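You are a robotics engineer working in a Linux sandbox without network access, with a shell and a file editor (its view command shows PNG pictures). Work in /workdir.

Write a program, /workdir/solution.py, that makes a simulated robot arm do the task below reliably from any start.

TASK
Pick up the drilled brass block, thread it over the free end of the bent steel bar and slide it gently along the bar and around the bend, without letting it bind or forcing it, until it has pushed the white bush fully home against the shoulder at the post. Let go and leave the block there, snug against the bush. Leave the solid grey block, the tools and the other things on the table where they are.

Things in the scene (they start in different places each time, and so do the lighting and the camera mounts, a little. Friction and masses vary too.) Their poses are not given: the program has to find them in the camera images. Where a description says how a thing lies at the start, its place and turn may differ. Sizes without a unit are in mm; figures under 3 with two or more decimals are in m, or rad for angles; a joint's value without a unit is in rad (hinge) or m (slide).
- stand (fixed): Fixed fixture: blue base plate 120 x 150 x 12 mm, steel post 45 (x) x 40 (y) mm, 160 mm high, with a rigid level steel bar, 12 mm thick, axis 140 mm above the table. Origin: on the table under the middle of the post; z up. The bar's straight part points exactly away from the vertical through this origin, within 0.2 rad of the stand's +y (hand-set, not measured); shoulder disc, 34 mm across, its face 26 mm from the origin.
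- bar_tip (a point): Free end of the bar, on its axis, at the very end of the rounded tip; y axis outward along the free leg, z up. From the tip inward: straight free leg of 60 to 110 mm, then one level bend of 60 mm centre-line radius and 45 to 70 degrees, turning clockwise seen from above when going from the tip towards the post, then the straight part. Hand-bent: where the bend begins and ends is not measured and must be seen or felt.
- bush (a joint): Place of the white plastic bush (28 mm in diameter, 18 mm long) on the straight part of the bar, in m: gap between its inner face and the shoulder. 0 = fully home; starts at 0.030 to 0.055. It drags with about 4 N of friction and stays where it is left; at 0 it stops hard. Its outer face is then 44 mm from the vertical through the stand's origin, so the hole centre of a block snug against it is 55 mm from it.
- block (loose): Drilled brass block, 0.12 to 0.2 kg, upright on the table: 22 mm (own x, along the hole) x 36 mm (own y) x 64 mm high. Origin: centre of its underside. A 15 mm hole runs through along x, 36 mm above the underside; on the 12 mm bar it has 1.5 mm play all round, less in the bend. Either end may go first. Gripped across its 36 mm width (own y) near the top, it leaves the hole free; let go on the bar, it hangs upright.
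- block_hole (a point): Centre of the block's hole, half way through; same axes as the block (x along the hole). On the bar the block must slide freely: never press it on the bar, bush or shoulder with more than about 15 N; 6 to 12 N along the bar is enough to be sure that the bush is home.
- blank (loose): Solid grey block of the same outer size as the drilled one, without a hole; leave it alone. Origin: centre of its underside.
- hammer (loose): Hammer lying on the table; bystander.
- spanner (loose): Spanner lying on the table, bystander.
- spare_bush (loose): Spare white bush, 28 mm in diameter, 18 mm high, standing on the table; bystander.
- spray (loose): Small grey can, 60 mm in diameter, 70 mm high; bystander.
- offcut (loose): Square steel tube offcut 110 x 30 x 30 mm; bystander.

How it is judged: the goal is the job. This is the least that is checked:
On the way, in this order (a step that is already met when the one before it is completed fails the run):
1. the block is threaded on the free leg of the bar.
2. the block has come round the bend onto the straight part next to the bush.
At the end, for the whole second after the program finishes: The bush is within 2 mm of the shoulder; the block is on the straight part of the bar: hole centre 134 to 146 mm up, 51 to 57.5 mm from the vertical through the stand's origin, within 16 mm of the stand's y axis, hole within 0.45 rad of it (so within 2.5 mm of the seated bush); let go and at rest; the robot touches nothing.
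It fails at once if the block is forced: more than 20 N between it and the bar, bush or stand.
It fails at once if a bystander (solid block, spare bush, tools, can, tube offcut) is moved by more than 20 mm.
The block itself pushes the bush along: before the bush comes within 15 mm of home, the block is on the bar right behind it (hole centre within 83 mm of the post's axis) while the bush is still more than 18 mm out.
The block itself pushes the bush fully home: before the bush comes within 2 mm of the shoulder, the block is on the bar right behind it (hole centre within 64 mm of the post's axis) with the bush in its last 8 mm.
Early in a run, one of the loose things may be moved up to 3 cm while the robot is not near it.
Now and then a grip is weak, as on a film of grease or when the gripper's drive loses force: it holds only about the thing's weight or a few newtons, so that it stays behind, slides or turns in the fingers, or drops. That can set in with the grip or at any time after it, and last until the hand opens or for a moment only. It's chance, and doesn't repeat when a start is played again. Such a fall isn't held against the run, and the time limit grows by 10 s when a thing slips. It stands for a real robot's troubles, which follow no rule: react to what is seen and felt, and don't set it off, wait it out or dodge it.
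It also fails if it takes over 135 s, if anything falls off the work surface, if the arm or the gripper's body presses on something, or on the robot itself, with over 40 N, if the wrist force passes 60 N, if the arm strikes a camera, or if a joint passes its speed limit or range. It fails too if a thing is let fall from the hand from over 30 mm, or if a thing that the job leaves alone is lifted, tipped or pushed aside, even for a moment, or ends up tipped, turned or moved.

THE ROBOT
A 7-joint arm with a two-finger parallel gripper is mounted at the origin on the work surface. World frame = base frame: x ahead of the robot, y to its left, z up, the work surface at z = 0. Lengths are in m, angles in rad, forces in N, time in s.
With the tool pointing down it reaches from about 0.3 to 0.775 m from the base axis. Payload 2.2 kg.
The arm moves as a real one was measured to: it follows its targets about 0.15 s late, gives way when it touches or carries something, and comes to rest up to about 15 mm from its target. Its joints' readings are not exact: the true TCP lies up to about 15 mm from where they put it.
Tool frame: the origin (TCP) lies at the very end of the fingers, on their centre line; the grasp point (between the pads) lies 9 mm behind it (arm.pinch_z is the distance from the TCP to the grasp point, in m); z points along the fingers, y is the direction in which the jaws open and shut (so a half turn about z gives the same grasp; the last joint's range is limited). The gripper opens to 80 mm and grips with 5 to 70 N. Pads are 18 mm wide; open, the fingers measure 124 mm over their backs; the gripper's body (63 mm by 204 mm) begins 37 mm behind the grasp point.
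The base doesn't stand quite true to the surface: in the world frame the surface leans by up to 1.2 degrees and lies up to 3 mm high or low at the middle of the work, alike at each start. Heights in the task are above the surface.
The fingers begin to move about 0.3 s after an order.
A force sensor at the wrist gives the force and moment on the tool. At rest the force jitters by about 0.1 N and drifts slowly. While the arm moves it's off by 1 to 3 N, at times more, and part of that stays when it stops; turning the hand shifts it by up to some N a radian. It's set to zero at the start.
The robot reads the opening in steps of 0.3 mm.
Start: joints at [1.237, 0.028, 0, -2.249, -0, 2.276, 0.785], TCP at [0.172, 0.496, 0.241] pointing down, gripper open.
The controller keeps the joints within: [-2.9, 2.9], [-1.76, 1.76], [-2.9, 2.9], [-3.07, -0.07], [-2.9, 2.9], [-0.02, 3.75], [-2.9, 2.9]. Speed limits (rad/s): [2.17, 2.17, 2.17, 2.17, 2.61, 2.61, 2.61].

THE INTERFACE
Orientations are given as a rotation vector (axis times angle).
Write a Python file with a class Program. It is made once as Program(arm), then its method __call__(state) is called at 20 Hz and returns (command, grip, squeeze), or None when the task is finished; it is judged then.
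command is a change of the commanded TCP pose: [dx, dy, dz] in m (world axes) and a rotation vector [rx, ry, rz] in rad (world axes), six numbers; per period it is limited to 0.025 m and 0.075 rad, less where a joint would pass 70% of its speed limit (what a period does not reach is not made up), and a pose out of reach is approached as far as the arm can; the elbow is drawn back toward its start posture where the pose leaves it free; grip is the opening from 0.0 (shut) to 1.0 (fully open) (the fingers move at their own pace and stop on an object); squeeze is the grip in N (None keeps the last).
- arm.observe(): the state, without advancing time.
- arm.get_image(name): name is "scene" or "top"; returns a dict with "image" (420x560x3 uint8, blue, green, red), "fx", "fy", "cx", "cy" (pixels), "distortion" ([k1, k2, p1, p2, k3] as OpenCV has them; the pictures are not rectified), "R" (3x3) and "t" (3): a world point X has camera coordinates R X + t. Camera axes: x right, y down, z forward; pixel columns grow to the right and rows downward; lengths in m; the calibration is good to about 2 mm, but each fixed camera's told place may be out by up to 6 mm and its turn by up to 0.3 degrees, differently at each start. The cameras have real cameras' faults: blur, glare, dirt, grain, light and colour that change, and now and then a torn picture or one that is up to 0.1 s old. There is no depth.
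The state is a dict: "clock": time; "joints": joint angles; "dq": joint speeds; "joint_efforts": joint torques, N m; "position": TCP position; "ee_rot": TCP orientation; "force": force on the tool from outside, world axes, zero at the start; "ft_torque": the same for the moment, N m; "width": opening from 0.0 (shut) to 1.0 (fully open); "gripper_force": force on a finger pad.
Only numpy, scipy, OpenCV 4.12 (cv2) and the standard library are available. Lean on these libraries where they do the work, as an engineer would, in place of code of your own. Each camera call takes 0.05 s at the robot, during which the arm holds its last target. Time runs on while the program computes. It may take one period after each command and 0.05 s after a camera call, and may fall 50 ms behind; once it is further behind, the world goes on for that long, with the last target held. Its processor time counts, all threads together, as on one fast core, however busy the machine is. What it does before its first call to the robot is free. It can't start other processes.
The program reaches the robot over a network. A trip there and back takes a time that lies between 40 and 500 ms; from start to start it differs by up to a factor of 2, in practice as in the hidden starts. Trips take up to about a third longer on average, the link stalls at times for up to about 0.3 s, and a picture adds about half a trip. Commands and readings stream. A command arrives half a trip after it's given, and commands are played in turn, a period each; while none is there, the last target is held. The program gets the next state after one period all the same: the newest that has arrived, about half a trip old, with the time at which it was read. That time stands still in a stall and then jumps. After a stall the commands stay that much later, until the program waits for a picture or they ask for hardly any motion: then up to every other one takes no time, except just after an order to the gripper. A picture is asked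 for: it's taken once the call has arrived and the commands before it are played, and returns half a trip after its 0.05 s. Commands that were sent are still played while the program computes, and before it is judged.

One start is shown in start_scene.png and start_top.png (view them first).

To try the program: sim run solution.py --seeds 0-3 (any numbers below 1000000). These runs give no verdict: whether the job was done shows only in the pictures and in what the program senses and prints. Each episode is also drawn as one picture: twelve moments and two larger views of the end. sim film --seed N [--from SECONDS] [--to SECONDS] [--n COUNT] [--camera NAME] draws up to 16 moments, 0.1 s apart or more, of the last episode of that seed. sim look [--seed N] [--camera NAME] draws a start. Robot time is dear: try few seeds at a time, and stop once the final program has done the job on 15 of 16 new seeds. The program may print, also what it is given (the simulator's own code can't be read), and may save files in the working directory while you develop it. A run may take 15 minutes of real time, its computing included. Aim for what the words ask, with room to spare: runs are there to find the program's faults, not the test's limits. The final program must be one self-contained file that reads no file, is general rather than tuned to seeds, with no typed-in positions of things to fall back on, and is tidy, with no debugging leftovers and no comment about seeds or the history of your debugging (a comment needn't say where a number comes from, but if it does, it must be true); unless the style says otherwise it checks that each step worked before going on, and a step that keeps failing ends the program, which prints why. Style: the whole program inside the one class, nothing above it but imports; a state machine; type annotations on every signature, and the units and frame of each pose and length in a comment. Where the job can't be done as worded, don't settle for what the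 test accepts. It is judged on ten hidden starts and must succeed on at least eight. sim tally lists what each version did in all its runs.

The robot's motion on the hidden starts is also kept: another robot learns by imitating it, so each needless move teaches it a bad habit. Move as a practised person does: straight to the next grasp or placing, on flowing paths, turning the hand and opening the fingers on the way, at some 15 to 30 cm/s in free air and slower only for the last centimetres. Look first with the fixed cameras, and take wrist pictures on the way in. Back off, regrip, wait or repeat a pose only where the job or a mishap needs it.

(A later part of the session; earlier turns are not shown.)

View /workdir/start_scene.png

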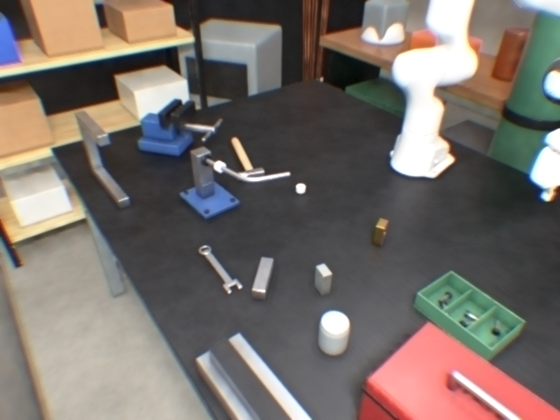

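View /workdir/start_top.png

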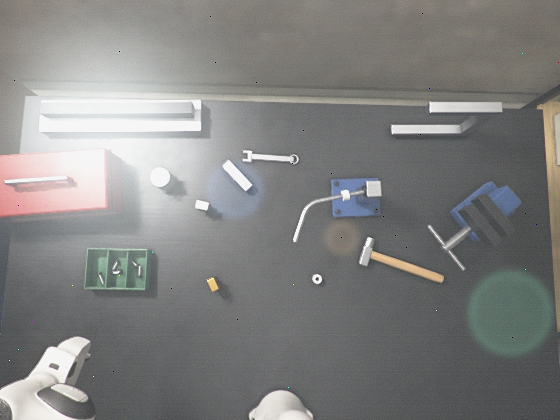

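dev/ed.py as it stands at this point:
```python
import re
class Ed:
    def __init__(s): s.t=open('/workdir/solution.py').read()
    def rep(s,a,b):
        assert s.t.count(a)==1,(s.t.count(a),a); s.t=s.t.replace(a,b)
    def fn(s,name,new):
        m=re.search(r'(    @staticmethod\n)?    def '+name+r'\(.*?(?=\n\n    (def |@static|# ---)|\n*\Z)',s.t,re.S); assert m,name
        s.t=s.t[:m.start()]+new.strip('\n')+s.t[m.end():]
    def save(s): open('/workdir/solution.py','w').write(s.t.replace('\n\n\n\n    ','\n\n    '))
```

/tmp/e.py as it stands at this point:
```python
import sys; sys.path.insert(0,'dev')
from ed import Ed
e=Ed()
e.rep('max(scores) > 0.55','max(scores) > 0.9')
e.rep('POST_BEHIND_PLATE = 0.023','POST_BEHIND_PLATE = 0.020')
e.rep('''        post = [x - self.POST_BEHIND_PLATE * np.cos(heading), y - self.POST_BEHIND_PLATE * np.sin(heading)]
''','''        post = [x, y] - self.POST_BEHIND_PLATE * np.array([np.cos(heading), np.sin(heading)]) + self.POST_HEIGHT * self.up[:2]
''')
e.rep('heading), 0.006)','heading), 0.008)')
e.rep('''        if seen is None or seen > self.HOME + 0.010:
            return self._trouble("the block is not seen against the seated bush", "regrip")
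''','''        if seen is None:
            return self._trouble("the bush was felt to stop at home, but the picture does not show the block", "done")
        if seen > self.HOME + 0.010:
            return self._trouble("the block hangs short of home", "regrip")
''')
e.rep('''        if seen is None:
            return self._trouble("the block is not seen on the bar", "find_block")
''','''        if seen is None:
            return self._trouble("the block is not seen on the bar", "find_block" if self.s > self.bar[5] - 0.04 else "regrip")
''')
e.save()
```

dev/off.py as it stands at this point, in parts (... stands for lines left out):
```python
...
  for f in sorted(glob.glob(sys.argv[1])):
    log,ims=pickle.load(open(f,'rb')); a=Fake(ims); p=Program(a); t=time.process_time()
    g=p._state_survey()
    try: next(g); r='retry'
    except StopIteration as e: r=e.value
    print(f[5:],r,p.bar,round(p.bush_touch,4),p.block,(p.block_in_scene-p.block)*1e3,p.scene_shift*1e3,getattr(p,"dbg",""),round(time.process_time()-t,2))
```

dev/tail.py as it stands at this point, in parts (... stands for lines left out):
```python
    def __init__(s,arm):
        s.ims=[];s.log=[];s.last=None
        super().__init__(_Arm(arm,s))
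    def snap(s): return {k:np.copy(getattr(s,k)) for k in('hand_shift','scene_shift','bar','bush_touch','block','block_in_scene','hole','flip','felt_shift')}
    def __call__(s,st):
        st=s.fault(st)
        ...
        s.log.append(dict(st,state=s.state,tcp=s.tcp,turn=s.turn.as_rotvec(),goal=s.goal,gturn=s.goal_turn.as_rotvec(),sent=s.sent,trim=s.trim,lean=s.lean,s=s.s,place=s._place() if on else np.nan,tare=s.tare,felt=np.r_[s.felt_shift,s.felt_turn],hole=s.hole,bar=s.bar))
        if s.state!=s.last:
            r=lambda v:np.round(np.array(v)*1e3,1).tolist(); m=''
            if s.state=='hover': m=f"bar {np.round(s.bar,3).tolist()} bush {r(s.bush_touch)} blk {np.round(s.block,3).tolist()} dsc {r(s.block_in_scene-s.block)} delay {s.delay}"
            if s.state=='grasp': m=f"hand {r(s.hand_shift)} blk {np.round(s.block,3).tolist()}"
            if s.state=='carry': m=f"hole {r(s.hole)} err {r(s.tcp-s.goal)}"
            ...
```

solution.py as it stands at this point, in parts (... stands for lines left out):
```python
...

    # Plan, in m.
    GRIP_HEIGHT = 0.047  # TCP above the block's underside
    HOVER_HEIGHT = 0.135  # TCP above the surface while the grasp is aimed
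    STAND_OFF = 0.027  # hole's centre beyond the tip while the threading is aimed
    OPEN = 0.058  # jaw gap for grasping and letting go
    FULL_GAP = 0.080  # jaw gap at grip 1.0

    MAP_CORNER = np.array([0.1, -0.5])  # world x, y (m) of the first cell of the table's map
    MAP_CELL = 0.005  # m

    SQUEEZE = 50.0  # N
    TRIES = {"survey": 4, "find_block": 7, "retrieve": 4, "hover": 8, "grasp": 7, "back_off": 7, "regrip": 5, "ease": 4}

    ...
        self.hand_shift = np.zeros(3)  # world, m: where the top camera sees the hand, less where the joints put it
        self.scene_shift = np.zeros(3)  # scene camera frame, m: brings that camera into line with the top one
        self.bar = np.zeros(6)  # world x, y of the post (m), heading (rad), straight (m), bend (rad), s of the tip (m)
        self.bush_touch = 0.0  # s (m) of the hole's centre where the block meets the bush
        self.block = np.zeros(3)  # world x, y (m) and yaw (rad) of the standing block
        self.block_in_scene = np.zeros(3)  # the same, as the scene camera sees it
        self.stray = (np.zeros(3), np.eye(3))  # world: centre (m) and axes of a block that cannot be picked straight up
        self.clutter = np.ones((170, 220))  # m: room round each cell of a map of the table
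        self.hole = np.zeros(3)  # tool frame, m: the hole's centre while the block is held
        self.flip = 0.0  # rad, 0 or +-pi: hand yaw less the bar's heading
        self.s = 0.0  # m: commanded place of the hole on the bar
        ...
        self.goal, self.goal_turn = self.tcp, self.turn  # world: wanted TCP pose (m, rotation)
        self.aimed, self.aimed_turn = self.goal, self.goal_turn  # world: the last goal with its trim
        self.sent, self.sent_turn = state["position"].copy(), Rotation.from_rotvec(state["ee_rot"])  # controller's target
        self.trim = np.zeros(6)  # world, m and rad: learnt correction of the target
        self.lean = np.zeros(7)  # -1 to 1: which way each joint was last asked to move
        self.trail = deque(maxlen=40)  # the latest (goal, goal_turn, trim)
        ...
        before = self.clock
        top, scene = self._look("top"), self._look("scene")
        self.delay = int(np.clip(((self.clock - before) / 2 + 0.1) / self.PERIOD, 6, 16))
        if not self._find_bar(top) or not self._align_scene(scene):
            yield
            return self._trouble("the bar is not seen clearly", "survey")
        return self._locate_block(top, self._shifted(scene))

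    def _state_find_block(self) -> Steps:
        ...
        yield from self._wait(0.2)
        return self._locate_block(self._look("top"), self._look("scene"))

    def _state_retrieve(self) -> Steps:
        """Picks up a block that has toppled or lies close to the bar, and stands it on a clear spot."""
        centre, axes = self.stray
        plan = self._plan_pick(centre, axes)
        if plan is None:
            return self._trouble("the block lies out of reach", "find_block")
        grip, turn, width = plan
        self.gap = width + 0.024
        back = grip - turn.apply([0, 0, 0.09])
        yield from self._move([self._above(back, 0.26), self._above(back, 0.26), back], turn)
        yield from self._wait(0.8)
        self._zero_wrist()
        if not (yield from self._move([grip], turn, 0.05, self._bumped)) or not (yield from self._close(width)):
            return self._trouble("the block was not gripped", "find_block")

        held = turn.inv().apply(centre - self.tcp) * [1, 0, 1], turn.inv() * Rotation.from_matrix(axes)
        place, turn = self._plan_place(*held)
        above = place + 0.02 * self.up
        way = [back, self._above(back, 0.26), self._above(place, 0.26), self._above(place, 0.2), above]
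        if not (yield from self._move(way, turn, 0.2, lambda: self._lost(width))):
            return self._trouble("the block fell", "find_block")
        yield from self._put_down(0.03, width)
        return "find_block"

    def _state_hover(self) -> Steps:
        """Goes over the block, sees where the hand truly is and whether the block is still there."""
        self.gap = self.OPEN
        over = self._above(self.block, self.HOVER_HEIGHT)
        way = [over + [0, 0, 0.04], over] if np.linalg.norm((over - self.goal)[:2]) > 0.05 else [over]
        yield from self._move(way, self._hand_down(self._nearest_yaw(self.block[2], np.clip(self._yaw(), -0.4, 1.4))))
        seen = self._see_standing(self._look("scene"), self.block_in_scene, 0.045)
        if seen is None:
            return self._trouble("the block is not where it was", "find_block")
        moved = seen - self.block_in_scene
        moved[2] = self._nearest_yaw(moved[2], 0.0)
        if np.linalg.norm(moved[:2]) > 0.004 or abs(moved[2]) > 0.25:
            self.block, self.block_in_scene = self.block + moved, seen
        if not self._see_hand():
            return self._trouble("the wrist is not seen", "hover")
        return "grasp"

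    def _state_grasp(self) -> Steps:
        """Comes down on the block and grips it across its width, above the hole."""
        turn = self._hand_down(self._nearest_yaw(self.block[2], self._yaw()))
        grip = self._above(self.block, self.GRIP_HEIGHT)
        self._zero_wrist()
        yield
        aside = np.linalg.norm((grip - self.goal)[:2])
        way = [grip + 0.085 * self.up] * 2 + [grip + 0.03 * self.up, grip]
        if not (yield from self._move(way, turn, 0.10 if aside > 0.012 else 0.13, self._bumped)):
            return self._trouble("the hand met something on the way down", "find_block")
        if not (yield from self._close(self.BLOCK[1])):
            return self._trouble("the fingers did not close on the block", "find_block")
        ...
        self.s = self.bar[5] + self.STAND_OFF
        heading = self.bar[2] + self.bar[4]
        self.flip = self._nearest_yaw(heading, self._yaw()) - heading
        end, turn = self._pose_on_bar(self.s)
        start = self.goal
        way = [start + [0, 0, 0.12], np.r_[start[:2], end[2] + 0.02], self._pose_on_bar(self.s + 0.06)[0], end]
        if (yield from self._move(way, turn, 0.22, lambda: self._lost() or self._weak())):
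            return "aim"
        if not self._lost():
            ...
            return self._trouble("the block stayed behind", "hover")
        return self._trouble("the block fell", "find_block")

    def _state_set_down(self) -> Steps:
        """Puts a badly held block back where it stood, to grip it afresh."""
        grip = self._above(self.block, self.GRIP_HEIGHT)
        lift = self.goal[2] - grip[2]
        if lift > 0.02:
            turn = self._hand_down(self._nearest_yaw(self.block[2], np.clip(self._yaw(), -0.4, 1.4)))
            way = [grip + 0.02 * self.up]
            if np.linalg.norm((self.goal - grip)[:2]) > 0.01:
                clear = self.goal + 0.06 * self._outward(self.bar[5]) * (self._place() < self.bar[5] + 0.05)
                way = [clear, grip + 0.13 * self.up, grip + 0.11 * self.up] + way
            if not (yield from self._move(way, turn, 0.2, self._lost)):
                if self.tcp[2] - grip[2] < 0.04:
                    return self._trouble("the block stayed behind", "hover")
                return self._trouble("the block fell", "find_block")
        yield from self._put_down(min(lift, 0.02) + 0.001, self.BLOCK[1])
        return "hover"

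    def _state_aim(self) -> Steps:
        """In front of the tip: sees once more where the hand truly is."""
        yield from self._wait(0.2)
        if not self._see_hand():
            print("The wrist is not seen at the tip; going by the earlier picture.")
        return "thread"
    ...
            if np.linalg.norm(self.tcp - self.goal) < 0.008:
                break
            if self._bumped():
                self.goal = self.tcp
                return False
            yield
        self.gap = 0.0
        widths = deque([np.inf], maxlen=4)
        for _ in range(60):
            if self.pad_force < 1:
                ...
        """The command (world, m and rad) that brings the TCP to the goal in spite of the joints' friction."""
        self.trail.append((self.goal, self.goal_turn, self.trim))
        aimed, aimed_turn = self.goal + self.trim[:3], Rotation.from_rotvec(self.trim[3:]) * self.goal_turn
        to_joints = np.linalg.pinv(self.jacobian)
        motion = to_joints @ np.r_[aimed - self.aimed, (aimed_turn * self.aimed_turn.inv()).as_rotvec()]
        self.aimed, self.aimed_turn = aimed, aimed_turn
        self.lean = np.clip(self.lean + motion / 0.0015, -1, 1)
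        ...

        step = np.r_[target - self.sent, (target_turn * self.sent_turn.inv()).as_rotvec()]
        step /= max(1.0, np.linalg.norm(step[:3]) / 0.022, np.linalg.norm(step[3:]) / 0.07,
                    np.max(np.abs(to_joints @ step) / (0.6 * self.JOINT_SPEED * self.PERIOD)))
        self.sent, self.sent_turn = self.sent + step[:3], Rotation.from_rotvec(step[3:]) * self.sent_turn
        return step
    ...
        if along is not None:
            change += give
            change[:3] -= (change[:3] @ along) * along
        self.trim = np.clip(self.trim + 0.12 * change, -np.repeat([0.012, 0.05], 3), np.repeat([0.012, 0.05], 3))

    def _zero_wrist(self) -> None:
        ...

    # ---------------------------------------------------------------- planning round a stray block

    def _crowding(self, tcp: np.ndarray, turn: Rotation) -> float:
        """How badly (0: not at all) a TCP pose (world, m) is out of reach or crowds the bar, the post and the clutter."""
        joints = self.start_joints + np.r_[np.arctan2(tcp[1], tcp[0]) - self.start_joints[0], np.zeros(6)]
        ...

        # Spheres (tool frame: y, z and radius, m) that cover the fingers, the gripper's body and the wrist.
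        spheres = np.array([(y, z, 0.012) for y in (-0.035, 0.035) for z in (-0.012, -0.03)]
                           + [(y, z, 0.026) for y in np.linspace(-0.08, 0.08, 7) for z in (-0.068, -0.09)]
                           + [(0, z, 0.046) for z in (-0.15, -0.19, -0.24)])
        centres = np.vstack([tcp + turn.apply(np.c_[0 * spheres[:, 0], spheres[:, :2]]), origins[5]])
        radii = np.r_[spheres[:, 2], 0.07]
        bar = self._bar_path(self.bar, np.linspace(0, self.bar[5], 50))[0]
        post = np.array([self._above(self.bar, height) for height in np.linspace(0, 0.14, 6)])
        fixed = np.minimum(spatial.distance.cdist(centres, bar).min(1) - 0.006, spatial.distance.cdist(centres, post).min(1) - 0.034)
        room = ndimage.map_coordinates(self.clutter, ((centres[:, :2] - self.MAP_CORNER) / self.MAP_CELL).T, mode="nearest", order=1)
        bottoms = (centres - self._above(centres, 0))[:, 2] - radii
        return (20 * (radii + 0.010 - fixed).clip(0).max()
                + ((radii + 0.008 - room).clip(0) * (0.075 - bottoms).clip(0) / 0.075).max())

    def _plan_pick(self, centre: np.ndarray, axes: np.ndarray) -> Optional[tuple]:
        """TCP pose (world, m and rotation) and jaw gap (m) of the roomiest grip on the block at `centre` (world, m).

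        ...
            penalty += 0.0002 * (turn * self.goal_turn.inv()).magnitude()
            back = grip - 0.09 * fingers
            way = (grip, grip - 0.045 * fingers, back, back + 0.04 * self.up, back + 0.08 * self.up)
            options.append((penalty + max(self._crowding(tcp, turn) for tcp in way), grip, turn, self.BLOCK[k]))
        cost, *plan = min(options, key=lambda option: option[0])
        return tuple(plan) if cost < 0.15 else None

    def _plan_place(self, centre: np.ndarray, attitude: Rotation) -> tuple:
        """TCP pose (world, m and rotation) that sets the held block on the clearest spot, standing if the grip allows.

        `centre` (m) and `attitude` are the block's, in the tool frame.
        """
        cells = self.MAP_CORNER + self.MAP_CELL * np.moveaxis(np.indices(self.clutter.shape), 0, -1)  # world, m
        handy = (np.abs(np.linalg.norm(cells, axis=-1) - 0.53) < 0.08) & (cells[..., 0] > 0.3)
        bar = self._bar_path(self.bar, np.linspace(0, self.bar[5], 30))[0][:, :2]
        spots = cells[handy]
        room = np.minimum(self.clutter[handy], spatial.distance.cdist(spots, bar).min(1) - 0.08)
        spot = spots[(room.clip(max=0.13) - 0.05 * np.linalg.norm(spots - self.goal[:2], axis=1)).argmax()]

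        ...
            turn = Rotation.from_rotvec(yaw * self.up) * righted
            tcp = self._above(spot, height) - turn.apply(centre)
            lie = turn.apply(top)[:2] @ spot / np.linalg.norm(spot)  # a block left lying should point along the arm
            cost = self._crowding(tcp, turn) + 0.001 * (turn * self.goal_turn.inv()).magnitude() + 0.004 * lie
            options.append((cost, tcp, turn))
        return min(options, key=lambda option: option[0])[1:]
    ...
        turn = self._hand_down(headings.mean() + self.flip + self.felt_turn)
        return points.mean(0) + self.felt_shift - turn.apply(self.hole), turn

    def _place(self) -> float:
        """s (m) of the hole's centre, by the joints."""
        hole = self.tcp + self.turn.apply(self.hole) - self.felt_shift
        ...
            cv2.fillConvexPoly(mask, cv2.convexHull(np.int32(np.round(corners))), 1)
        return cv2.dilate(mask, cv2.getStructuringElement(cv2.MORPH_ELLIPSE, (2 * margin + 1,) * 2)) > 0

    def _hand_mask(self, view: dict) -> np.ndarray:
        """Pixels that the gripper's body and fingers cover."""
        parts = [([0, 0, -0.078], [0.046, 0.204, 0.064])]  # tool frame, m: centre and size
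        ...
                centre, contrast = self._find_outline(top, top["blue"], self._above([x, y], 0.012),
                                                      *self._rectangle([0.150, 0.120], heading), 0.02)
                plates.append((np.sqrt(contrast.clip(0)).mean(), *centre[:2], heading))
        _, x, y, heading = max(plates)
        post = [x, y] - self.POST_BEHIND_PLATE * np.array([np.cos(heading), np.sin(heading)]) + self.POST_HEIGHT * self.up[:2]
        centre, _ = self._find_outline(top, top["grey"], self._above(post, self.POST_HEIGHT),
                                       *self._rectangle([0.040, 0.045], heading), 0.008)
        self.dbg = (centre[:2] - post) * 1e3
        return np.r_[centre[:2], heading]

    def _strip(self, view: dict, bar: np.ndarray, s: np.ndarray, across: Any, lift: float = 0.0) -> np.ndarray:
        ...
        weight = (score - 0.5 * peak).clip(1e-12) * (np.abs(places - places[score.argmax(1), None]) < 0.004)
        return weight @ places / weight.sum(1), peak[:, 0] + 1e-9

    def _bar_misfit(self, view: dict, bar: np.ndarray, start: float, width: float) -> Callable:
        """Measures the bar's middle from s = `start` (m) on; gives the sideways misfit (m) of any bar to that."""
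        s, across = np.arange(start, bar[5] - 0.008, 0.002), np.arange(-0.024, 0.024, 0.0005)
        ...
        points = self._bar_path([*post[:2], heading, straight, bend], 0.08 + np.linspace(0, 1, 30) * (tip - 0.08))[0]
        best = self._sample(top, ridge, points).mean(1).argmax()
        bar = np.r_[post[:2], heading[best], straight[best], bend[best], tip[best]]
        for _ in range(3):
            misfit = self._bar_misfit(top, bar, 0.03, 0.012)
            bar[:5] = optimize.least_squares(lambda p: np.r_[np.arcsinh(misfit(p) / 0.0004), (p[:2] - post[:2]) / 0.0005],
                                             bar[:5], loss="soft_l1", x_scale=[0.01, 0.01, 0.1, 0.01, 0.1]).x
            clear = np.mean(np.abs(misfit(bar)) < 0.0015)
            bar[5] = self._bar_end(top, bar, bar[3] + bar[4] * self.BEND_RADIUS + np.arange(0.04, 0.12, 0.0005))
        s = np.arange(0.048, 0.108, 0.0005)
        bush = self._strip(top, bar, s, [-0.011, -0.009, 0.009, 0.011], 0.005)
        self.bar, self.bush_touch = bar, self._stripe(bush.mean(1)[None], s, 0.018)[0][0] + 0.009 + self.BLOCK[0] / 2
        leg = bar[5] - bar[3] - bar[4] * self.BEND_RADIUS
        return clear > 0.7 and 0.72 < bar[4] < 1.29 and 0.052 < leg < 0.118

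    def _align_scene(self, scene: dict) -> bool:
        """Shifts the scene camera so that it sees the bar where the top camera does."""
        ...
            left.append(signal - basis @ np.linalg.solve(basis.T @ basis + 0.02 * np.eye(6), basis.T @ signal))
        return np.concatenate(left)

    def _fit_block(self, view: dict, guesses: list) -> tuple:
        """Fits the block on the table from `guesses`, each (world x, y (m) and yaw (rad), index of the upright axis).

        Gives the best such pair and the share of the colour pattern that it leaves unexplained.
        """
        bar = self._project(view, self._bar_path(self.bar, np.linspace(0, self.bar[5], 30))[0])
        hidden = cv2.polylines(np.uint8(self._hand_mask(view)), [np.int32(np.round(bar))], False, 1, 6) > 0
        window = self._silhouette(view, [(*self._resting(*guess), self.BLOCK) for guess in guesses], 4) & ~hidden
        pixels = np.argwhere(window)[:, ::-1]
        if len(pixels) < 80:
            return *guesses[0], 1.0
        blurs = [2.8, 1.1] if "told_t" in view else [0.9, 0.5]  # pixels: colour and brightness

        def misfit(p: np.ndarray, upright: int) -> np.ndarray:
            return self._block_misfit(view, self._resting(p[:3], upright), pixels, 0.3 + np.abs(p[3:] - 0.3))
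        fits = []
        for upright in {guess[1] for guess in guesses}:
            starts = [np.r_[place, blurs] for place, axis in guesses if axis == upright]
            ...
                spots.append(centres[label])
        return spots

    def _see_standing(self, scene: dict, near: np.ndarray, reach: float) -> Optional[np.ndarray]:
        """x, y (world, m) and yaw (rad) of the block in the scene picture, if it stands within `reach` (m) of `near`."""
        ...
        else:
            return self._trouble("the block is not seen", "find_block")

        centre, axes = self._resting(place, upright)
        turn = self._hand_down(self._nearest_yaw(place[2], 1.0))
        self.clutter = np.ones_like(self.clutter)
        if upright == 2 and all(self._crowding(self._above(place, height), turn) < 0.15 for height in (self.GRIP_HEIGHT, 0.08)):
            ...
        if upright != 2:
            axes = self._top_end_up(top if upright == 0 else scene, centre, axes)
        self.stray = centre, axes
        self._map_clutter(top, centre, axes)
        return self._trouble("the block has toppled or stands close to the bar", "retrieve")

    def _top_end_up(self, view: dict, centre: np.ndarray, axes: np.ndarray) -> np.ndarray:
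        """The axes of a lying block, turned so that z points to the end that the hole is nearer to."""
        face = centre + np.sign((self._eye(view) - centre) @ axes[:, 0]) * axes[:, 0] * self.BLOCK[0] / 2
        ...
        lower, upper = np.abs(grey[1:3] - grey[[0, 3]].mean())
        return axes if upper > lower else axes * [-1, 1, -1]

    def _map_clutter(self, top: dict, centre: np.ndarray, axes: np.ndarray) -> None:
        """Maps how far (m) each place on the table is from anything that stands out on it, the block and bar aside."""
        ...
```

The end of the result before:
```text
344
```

```bash
cd /workdir; cat > /tmp/e.py <<'E'
import sys; sys.path.insert(0,'dev')
from ed import Ed
e=Ed()
e.rep('HOVER_HEIGHT = 0.135  # TCP above the surface while the grasp is aimed','HOVER_HEIGHT = 0.165  # TCP above the surface while the grasp is aimed, clear of the bar')
e.rep('''        if not self._find_bar(top) or not self._align_scene(scene):
            yield
            return self._trouble("the bar is not seen clearly", "survey")
''','''        if not self._find_bar(top):
            return self._trouble("the bar is not seen clearly", "survey")
        self._align_scene(scene)
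        yield
''')
e.rep('clear > 0.7 and','clear > 0.5 and')
e.fn('_align_scene','''
    def _align_scene(self, scene: dict) -> None:
        """Shifts the scene camera so that it sees the bar and the plate where the top camera does."""
        points, heading = self._bar_path(self.bar, np.linspace(self.bush_touch, self.bar[5] - 0.004, 40))
        left = np.c_[-np.sin(heading), np.cos(heading), 0 * heading]
        lit_side = 0.0025 * self.up  # m: lit from above, the bar looks this much higher than it is
        middle, plate = self._plate
        rim, outward = self._rectangle([0.150, 0.120], plate)
        grey, blue = np.sqrt(cv2.GaussianBlur(scene["grey"], (0, 0), 0.7) + 5), cv2.GaussianBlur(scene["blue"], (0, 0), 0.7)
        shift = np.zeros(3)  # world, m
        for reach, step in ((0.02, 0.0015), (0.002, 0.0004)):
            offsets = np.arange(-reach, reach + step / 2, step)
            shifts = shift + np.stack(np.meshgrid(offsets, offsets), -1).reshape(-1, 1, 2) @ scene["R"][:2]
            on, *beside = (self._sample(scene, grey, shifts + points + lit_side + gap * left) for gap in (0, -0.015, 0.015))
            ridge = np.sqrt((on - beside[0]).clip(0) * (on - beside[1]).clip(0)).mean(1)
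            inside, outside = (self._sample(scene, blue, shifts + middle - 0.005 * self.up + rim + gap * outward) for gap in (-0.008, 0.008))
            edge = (inside - outside).mean(1)
            shift = shifts[(ridge / (ridge.max() + 1e-9) + edge / (np.abs(edge).max() + 1e-9)).argmax(), 0]
        self.scene_shift = scene["R"] @ shift
''')
e.rep('''        _, x, y, heading = max(plates)
''','''        _, x, y, heading = max(plates)
        self.plate = self._above([x, y], 0.012), heading
''')
e.rep('middle, plate = self._plate','middle, plate = self.plate')
e.rep('''        self.dbg = (centre[:2] - post) * 1e3
''','')
e.rep('''        self.bush_touch = 0.0 ''','''        self.plate = (np.zeros(3), 0.0)  # world: middle (m) of the base plate's top and heading (rad) of its y axis
        self.bush_touch = 0.0 ''')
e.fn('_bar_misfit','''
    def _bar_middle(self, top: dict, bar: np.ndarray, s: np.ndarray) -> tuple:
        """World x, y (m) of the bar's middle as seen near a guess `bar` at s (m), and how far to trust each, 0.3 to 1."""
        across = np.arange(-0.024, 0.024, 0.0005)
        offset, strength = self._stripe(ndimage.gaussian_filter1d(self._strip(top, bar, s, across), 1.0, axis=0), across, 0.012)
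        points, heading = self._bar_path(bar, s)
        return points[:, :2] + offset[:, None] * np.c_[-np.sin(heading), np.cos(heading)], (strength / np.median(strength)).clip(0.3, 1)
''')
i=e.t.index('        for _ in range(3):\n            misfit = self._bar_misfit'); j=e.t.index('            bar[5] = self._bar_end(top')
e.t=e.t[:i]+'''
        def misfit(p: np.ndarray) -> np.ndarray:
            axis, angle = self._bar_path(p, s)
            aside = ((seen - axis[:, :2]) * np.c_[-np.sin(angle), np.cos(angle)]).sum(1)
            return np.r_[np.arcsinh(trust * aside / 0.0004), (p[:2] - post[:2]) / 0.0005]
        for _ in range(3):
            s = np.arange(0.03, bar[5] - 0.008, 0.002)
            seen, trust = self._bar_middle(top, bar, s)
            bar[:5] = optimize.least_squares(misfit, bar[:5], loss="soft_l1", x_scale=[0.01, 0.01, 0.1, 0.01, 0.1]).x
'''+e.t[j:]
e.rep('''
        s = np.arange(0.048, 0.108, 0.0005)''','''
        clear = np.mean(np.abs(misfit(bar)) < 2)

        s = np.arange(0.048, 0.108, 0.0005)''')
# block fits: optional fixed yaw
e.rep('def _fit_block(self, view: dict, guesses: list) ->','def _fit_block(self, view: dict, guesses: list, turning: bool = True) ->')
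e.rep('''        Gives the best such pair and''','''        The yaw is kept unless `turning`. Gives the best such pair and''')
e.rep('''        def misfit(p: np.ndarray, upright: int) -> np.ndarray:
            return self._block_misfit(view, self._resting(p[:3], upright), pixels, 0.3 + np.abs(p[3:] - 0.3))''',
'''        def misfit(p: np.ndarray, upright: int) -> np.ndarray:
            left = self._block_misfit(view, self._resting(p[:3], upright), pixels, 0.3 + np.abs(p[3:] - 0.3))
            return left if turning else np.r_[left, 3000 * (p[2] - guesses[0][0][2])]''')
e.fn('_see_standing','''
    def _see_standing(self, scene: dict, near: np.ndarray) -> Optional[np.ndarray]:
        """Where the scene picture shows the block, if it stands about as `near` says: world x, y (m) and yaw (rad)."""
        reach = 0.05  # m
        region = self._silhouette(scene, [(*self._resting(near), self.BLOCK + [2 * reach, 2 * reach, 0])], 0)
        spots = self._brass_spots(scene, region & ~self._hand_mask(scene))
        if not spots:
            return None
        places = [near] + [np.r_[self._unproject(scene, spots[0], height)[0, :2], near[2]] for height in np.linspace(0.03, 0.065, 6)]
        place, _, misfit = self._fit_block(scene, [(place, 2) for place in places], turning=False)
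        return place if misfit < 0.55 and np.linalg.norm((place - near)[:2]) < reach else None
''')
e.rep('''        self.block_in_scene = np.zeros(3)  # the same, as the scene camera sees it
''','''        self.scene_bias = np.zeros(3)  # the same as the scene camera sees it, less as the top camera does
        self.overview = {}  # the last top picture with the arm out of the way
''')
i=e.t.index('        centre, axes = self._resting(place, upright)\n        turn ='); j=e.t.index('    def _top_end_up')
e.t=e.t[:i]+'''        self.overview, self.stray = top, self._resting(place, upright)
        if upright != 2:
            self.stray = self.stray[0], self._top_end_up(top if upright == 0 else scene, *self.stray)
            return self._trouble("the block has toppled", "retrieve")
        self.block, seen = place, self._see_standing(scene, place)
        if seen is not None and np.linalg.norm(seen - place) < 0.016:
            self.scene_bias = seen - place
        return "hover"

'''+e.t[j:]
e.fn('_state_hover','''
    def _state_hover(self) -> Steps:
        """Goes over the block, sees where the hand truly is and whether the block is still there."""
        self.gap = self.OPEN
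        over = self._above(self.block, self.HOVER_HEIGHT)
        turn = self._hand_down(self._nearest_yaw(self.block[2], np.clip(self._yaw(), -0.4, 1.4)))
        if self.goal[2] < 0.1:
            yield from self._move([self.goal - self.goal_turn.apply([0, 0, 0.09]), over], turn, straight=0.03)
        else:
            yield from self._move([over + [0, 0, 0.03], over], turn)
        seen = self._see_standing(self._look("scene"), self.block + self.scene_bias)
        if seen is None:
            return self._trouble("the block is not where it was", "find_block")
        self.dbg3 = seen - self.scene_bias - self.block
        if np.linalg.norm(seen - self.scene_bias - self.block) > 0.005:
            self.block = seen - self.scene_bias
        if not self._see_hand():
            return self._trouble("the wrist is not seen", "hover")
        if max(self._crowding(self._above(self.block, height), turn) for height in (self.GRIP_HEIGHT, 0.07, 0.095)) > 0.04:
            self.stray = self._resting(self.block)
            return self._trouble("the bar is in the hand's way", "retrieve")
        return "grasp"
''')
e.rep('''        yield
        aside = np.linalg.norm((grip - self.goal)[:2])
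        way = [grip + 0.085 * self.up] * 2 + [grip + 0.03 * self.up, grip]
        if not (yield from self._move(way, turn, 0.10 if aside > 0.012 else 0.13, self._bumped)):''','''        way = [grip + 0.10 * self.up, grip + 0.06 * self.up, grip + 0.03 * self.up, grip]
        if not (yield from self._move(way, turn, 0.14, self._bumped)):''')
e.fn('_state_retrieve','''
    def _state_retrieve(self) -> Steps:
        """Picks up a block that has toppled or stands close to the bar, and stands it on a clear spot."""
        centre, axes = self.stray
        clutter = self._map_clutter()
        plan = self._plan_pick(centre, axes, clutter)
        if plan is None:
            return self._trouble("the block lies out of reach", "find_block")
        grip, turn, width = plan
        self.gap = width + self.OPEN - self.BLOCK[1]
        back = grip - turn.apply([0, 0, 0.09])
        high = self._above(back, 0.19)
        yield from self._move([self._above(back, 0.22), high], turn, turn_rate=0.6)
        yield from self._move([back, back, grip - turn.apply([0, 0, 0.035])], turn, 0.12)
        yield from self._wait(0.9)
        self._zero_wrist()
        if not (yield from self._move([grip], turn, 0.04, self._bumped)) or not (yield from self._close(width)):
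            return self._trouble("the block was not gripped", "find_block")

        held = turn.inv().apply(centre - self.tcp) * [1, 0, 1], turn.inv() * Rotation.from_matrix(axes)
        place, place_turn = self._plan_place(*held, clutter)
        legs = (([back, back, high], turn), ([self._above(place, 0.23), self._above(place, 0.16)], place_turn),
                ([place + 0.02 * self.up], place_turn))
        for way, leg_turn in legs:
            if not (yield from self._move(way, leg_turn, 0.18, lambda: self._lost(width), turn_rate=0.6)):
                return self._trouble("the block fell", "find_block")
        yield from self._put_down(0.028, width)
        axes = (place_turn * held[1]).as_matrix()
        if abs(axes[:, 2] @ self.up) < 0.9:
            return "find_block"
        self.block = np.r_[(place + place_turn.apply(held[0]))[:2], np.arctan2(axes[1, 0], axes[0, 0])]
        return "hover"
''')
e.rep('def _crowding(self, tcp: np.ndarray, turn: Rotation) -> float:','def _crowding(self, tcp: np.ndarray, turn: Rotation, clutter: Optional[np.ndarray] = None) -> float:')
e.rep('''[(y, z, 0.026) for y in np.linspace(-0.08, 0.08, 7) for z in (-0.068, -0.09)]
                           + [(0, z, 0.046) for z in (-0.15, -0.19, -0.24)])''','''[(y, z, r) for y in np.linspace(-0.077, 0.077, 7) for z, r in ((-0.068, 0.026), (-0.088, 0.030))]
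                           + [(0, z, 0.046) for z in (-0.135, -0.16, -0.19, -0.24)])''')
i=e.t.index('        room = ndimage.map_coordinates(self.clutter'); j=e.t.index('    def _plan_pick')
e.t=e.t[:i]+'''        crowding = 20 * (radii + 0.010 - fixed).clip(0).max()
        if clutter is None:
            return crowding
        room = ndimage.map_coordinates(clutter, ((centres[:, :2] - self.MAP_CORNER) / self.MAP_CELL).T, order=1, mode="nearest")
        bottoms = (centres - self._above(centres, 0))[:, 2] - radii
        return crowding + ((radii + 0.008 - room).clip(0) * (1 - bottoms / 0.075).clip(0)).max()

'''+e.t[j:]
e.rep('def _plan_pick(self, centre: np.ndarray, axes: np.ndarray)','def _plan_pick(self, centre: np.ndarray, axes: np.ndarray, clutter: np.ndarray)')
e.rep('max(self._crowding(tcp, turn) for tcp in way)','max(self._crowding(tcp, turn, clutter) for tcp in way)')
e.rep('def _plan_place(self, centre: np.ndarray, attitude: Rotation)','def _plan_place(self, centre: np.ndarray, attitude: Rotation, clutter: np.ndarray)')
e.rep('cells = self.MAP_CORNER + self.MAP_CELL * np.moveaxis(np.indices(self.clutter.shape), 0, -1)  # world, m','cells = self.MAP_CELLS')
e.rep('self.clutter[handy]','clutter[handy]'); e.rep('cost = self._crowding(tcp, turn) +','cost = self._crowding(tcp, turn, clutter) +')
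e.rep('''        self.clutter = np.ones((170, 220))  # m: room round each cell of a map of the table
''','')
e.rep('''    MAP_CELL = 0.005  # m
''','''    MAP_CELL = 0.005  # m
    MAP_CELLS = MAP_CORNER + MAP_CELL * np.moveaxis(np.indices((170, 220)), 0, -1)  # world x, y (m) of each cell
''')
e.fn('_map_clutter','''
    def _map_clutter(self) -> np.ndarray:
        """How far (m) each cell of the table's map is from anything that stands out on it, the block and bar aside."""
        top = self.overview
        grey = cv2.GaussianBlur(top["grey"], (0, 0), 1.0).clip(0, 255)
        things = (grey - cv2.medianBlur(np.uint8(grey), 61) > 25) | (np.abs(cv2.GaussianBlur(top["blue"], (0, 0), 2.0)) > 0.14)
        things = np.uint8(things & ~self._silhouette(top, [(*self.stray, self.BLOCK)], 5))
        things[self._bar_mask(top, 9)] = 0
        things = cv2.morphologyEx(things, cv2.MORPH_OPEN, np.ones((3, 3)))
        taken = self._sample(top, np.float32(things), self._above(self.MAP_CELLS, 0.04)) > 0.5
        return self.MAP_CELL * ndimage.distance_transform_edt(~taken)
''')
e.rep('''        bar = self._project(view, self._bar_path(self.bar, np.linspace(0, self.bar[5], 30))[0])
        hidden = cv2.polylines(np.uint8(self._hand_mask(view)), [np.int32(np.round(bar))], False, 1, 6) > 0
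''','''        hidden = self._hand_mask(view) | self._bar_mask(view, 6)
''')
e.rep('''    def _hand_mask(self''','''    def _bar_mask(self, view: dict, thickness: int) -> np.ndarray:
        """Pixels along the bar, in a band `thickness` pixels wide."""
        line = self._project(view, self._bar_path(self.bar, np.linspace(0, self.bar[5], 30))[0])
        return cv2.polylines(np.zeros(view["grey"].shape, np.uint8), [np.int32(np.round(line))], False, 1, thickness) > 0

    def _hand_mask(self''')
# carrying
e.rep('''        end, turn = self._pose_on_bar(self.s)
        start = self.goal
        way = [start + [0, 0, 0.12], np.r_[start[:2], end[2] + 0.02], self._pose_on_bar(self.s + 0.06)[0], end]
        if (yield from self._move(way, turn, 0.22, lambda: self._lost() or self._weak())):''','''        start, turn = self.goal, self._pose_on_bar(self.s)[1]
        if (yield from self._move(self._way_to_tip(start), turn, 0.22, lambda: self._lost() or self._weak(), straight=0.05)):''')
e.fn('_state_set_down','''
    def _state_set_down(self) -> Steps:
        """Puts a badly held block back where it stood, to grip it afresh."""
        grip = self._above(self.block, self.GRIP_HEIGHT)
        legs = []
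        if np.linalg.norm((self.goal - grip)[:2]) > 0.008:
            outside = self.goal + (self._way_to_tip(grip)[2] - self.goal) * (self._place() < self.bar[5] + 0.06)
            legs.append([outside, self._way_to_tip(grip)[1], grip + 0.11 * self.up])
        if self.goal[2] - grip[2] > 0.02:
            legs.append([grip + 0.018 * self.up])
        turn = self._hand_down(self._nearest_yaw(self.block[2], np.clip(self._yaw(), -0.4, 1.4))) if legs else self.goal_turn
        for way in legs:
            if not (yield from self._move(way, turn, 0.2, self._lost)):
                break
        else:
            yield from self._put_down(self.goal[2] - grip[2], self.BLOCK[1])
            return "hover"
        if self.tcp[2] - grip[2] < 0.04:
            return self._trouble("the block stayed behind", "hover")
        return self._trouble("the block fell", "find_block")
''')
e.rep('''    def _place(self)''','''    def _way_to_tip(self, start: np.ndarray) -> list:
        """Bezier control points (world, m) of the TCP from a grip on the table up to the tip, wide enough to miss the bar."""
        end, outward = self._pose_on_bar(self.bar[5] + self.STAND_OFF)[0], self._outward(self.bar[5])
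        bar = self._bar_path(self.bar, np.linspace(0, self.bar[5], 40))[0]
        for swing in np.arange(0, 0.16, 0.03):
            way = [start + [0, 0, 0.12], np.r_[start[:2], end[2] + 0.02] + swing * outward, end + (0.06 + swing / 2) * outward, end]
            points = interpolate.BPoly(np.array([start, *way])[:, None], [0, 1])(np.linspace(0.35, 0.88, 20))
            if spatial.distance.cdist(points[:, :2], bar[:, :2]).min() > 0.045:
                break
        return way

    def _place(self)''')
e.fn('_move','''
    def _move(self, way: list, turn: Rotation, speed: float = 0.25, stop: Optional[Callable[[], bool]] = None,
              straight: float = 0.0, turn_rate: float = 0.9) -> Steps:
        """Sweeps the TCP along a Bezier curve with the control points `way` (world, m) at about `speed` (m/s).

        After the first `straight` (m) the hand swings to `turn` (world) at up to about `turn_rate` (rad/s).
        Returns False if `stop` cut the move short.
        """
        def shares(count: int) -> np.ndarray:
            phase = (np.arange(count) + 0.5) / count
            speeds = np.sin(np.pi / 2 * (np.minimum(phase, 1 - phase) / min(0.5, 11 / count)).clip(0, 1)) ** 2
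            return np.cumsum(speeds) / speeds.sum()
        curve = interpolate.BPoly(np.array([self.goal, *way])[:, None], [0, 1])
        knots = np.linspace(0, 1, 80)
        lengths = np.r_[0, np.cumsum(np.linalg.norm(np.diff(curve(knots), axis=0), axis=1) + 1e-9)]
        first, sweep = self.goal_turn, (turn * self.goal_turn.inv()).as_rotvec()
        lead_in = int((straight / speed + 0.25) / self.PERIOD) if straight else 0
        count = 9 + int(max(lengths[-1] / speed / self.PERIOD, lead_in + np.linalg.norm(sweep) / turn_rate / self.PERIOD))
        for gone, turned in zip(shares(count), np.r_[np.zeros(lead_in), shares(count - lead_in)]):
            if stop and stop():
                if stop == self._bumped:
                    self.goal, self.goal_turn = self.tcp, self.turn
                return False
            self.goal = curve(np.interp(gone * lengths[-1], lengths, knots))
            self.goal_turn = Rotation.from_rotvec(turned * sweep) * first
            yield
        return True
''')
e.rep('''        to_joints = np.linalg.pinv(self.jacobian)
''','''        at, at_turn, jacobian, _ = self._kinematics(self.sent_joints)
        to_joints = np.linalg.pinv(jacobian)
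        drift = self.joints - self.sent_joints
        self.sent_joints = (self.sent_joints + 0.1 * (drift - to_joints @ jacobian @ drift)
                            + to_joints @ np.r_[self.sent - at, (self.sent_turn * at_turn.inv()).as_rotvec()])
''')
e.rep('0.6 * self.JOINT_SPEED','0.55 * self.JOINT_SPEED')
e.rep('''        self.trim = np.zeros(6) ''','''        self.sent_joints = self.joints  # rad: about the joint angles of that target
        self.trim = np.zeros(6) ''')
e.rep('''        self.trim = np.clip(self.trim + 0.12 * change, -np.repeat([0.012, 0.05], 3), np.repeat([0.012, 0.05], 3))''','''        limit = np.repeat([0.02, 0.08], 3)
        self.trim = np.clip(self.trim + 0.12 * change, -limit, limit)''')
e.rep('''                self.goal = self.tcp
                return False
            yield
''','''                self.goal = self.tcp
                return False
            self._learn_trim()
            yield
''')
e.save()
E
python3 /tmp/e.py; sed -i 's/p.block_in_scene-p.block/p.scene_bias/; s/try: next(g); r=/try: next(g); next(g); r=/' dev/off.py; sed -i "s/'block_in_scene'/'scene_bias'/; s/s.block_in_scene-s.block/s.scene_bias/; s/blk {np.round(s.block,3).tolist()}\"\$/moved {r(s.dbg3)}\"/" dev/tail.py; sed -i 's/p.block_in_scene/p.block+p.scene_bias/' dev/vi.py
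cat > dev/t6.py <<'E'
from off import *
B=[];H=[];M=[];S=[]
for f in sorted(glob.glob('data/[rs]*.pkl')):
    log,ims=pickle.load(open(f,'rb')); a=Fake(ims); p=Program(a); g=p._state_survey()
    try: next(g); next(g)
    except StopIteration as e: r=e.value
    if r!='hover' or np.abs(p.scene_bias).max()>.008 or not p.scene_bias.any(): print(f,r,p.scene_bias*1e3,p.scene_shift*1e3)
    B.append(p.scene_bias[:2]); S.append(p.scene_shift[:2]); p.s=.055
    c=max(p._crowding(p._above(p.block,h),p._hand_down(p._nearest_yaw(p.block[2],1.))) for h in(.047,.07,.095))
    if c>0: print(f,'crowd',c)
    for c in [c for c in ims if c['name']=='scene' and c['state']=='hover'][:1] if log else []:
        p.arm=Fake([c]); s=p._see_standing(p._look('scene'),p.block+p.scene_bias); M.append((s-p.block-p.scene_bias)[:2])
    for c in [c for c in ims if c['name']=='scene' and c['state']=='release'][:1] if log else []:
        p.arm=Fake([c]); p._see_hanging(p._look('scene')); H.append(p.hang[0])
print('bias',np.mean(B,0)*1e3,np.std(B,0)*1e3,'shift',np.mean(S,0)*1e3,np.std(S,0)*1e3); print(np.round(np.array(M).T*1e3,1)); print(np.array(H)*1e3,np.std(H))
E
OMP_NUM_THREADS=1 python3 dev/t6.py
```

```text
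data/ra_36110.pkl hover [0. 0. 0.] [17.9  7.4  0. ]
data/s_03176.pkl hover [ 2.991 11.389  0.22 ] [3.5 6.2 0. ]
data/s_10871.pkl hover [12.306 -1.326  0.002] [17.5 -2.4  0. ]
data/s_15365.pkl hover [ 9.744 -3.493 -0.03 ] [10.3 -2.4  0. ]
data/s_22670.pkl hover [ 9.995 -5.702  0.006] [17.2  5.5 -0. ]
data/s_27199.pkl hover [9.92 0.32 0.17] [10.5  1.  -0. ]
data/s_31303.pkl hover [0.753 9.378 0.046] [ 3.5  2.1 -0. ]
data/s_38753.pkl hover [0. 0. 0.] [16.  -3.5  0. ]
data/s_43058.pkl hover [13.341 -4.818 -0.035] [14.   1.4  0. ]
data/s_47765.pkl hover [ 8.563 -7.519 -0.014] [ 13.3 -11.7   0. ]
data/s_63262.pkl hover [ 10.39  -10.408   0.028] [13.4  6.6 -0. ]
data/s_66077.pkl crowd 0.8055143950062724
bias [ 3.985 -0.821] [3.321 3.886] shift [4.68  2.225] [6.553 4.842]
[[ 15.    0.6  33.6   0.2  14.9   0.1  -0.3   0.8  -0.6   2.8  18.7  -8.7  21.7 -12.2  -5.8  -7.4]
 [ 10.3   1.  -19.5   0.    2.4   0.5   0.4   0.5  -0.3   0.3   8.1  25.7  -5.1   9.2 -26.4 -16.7]]
[66. 62. 47. 48. 50. 49. 50. 47. 47. 47. 47. 48. 47. 47. 47. 54.] 0.005570219362825853
```

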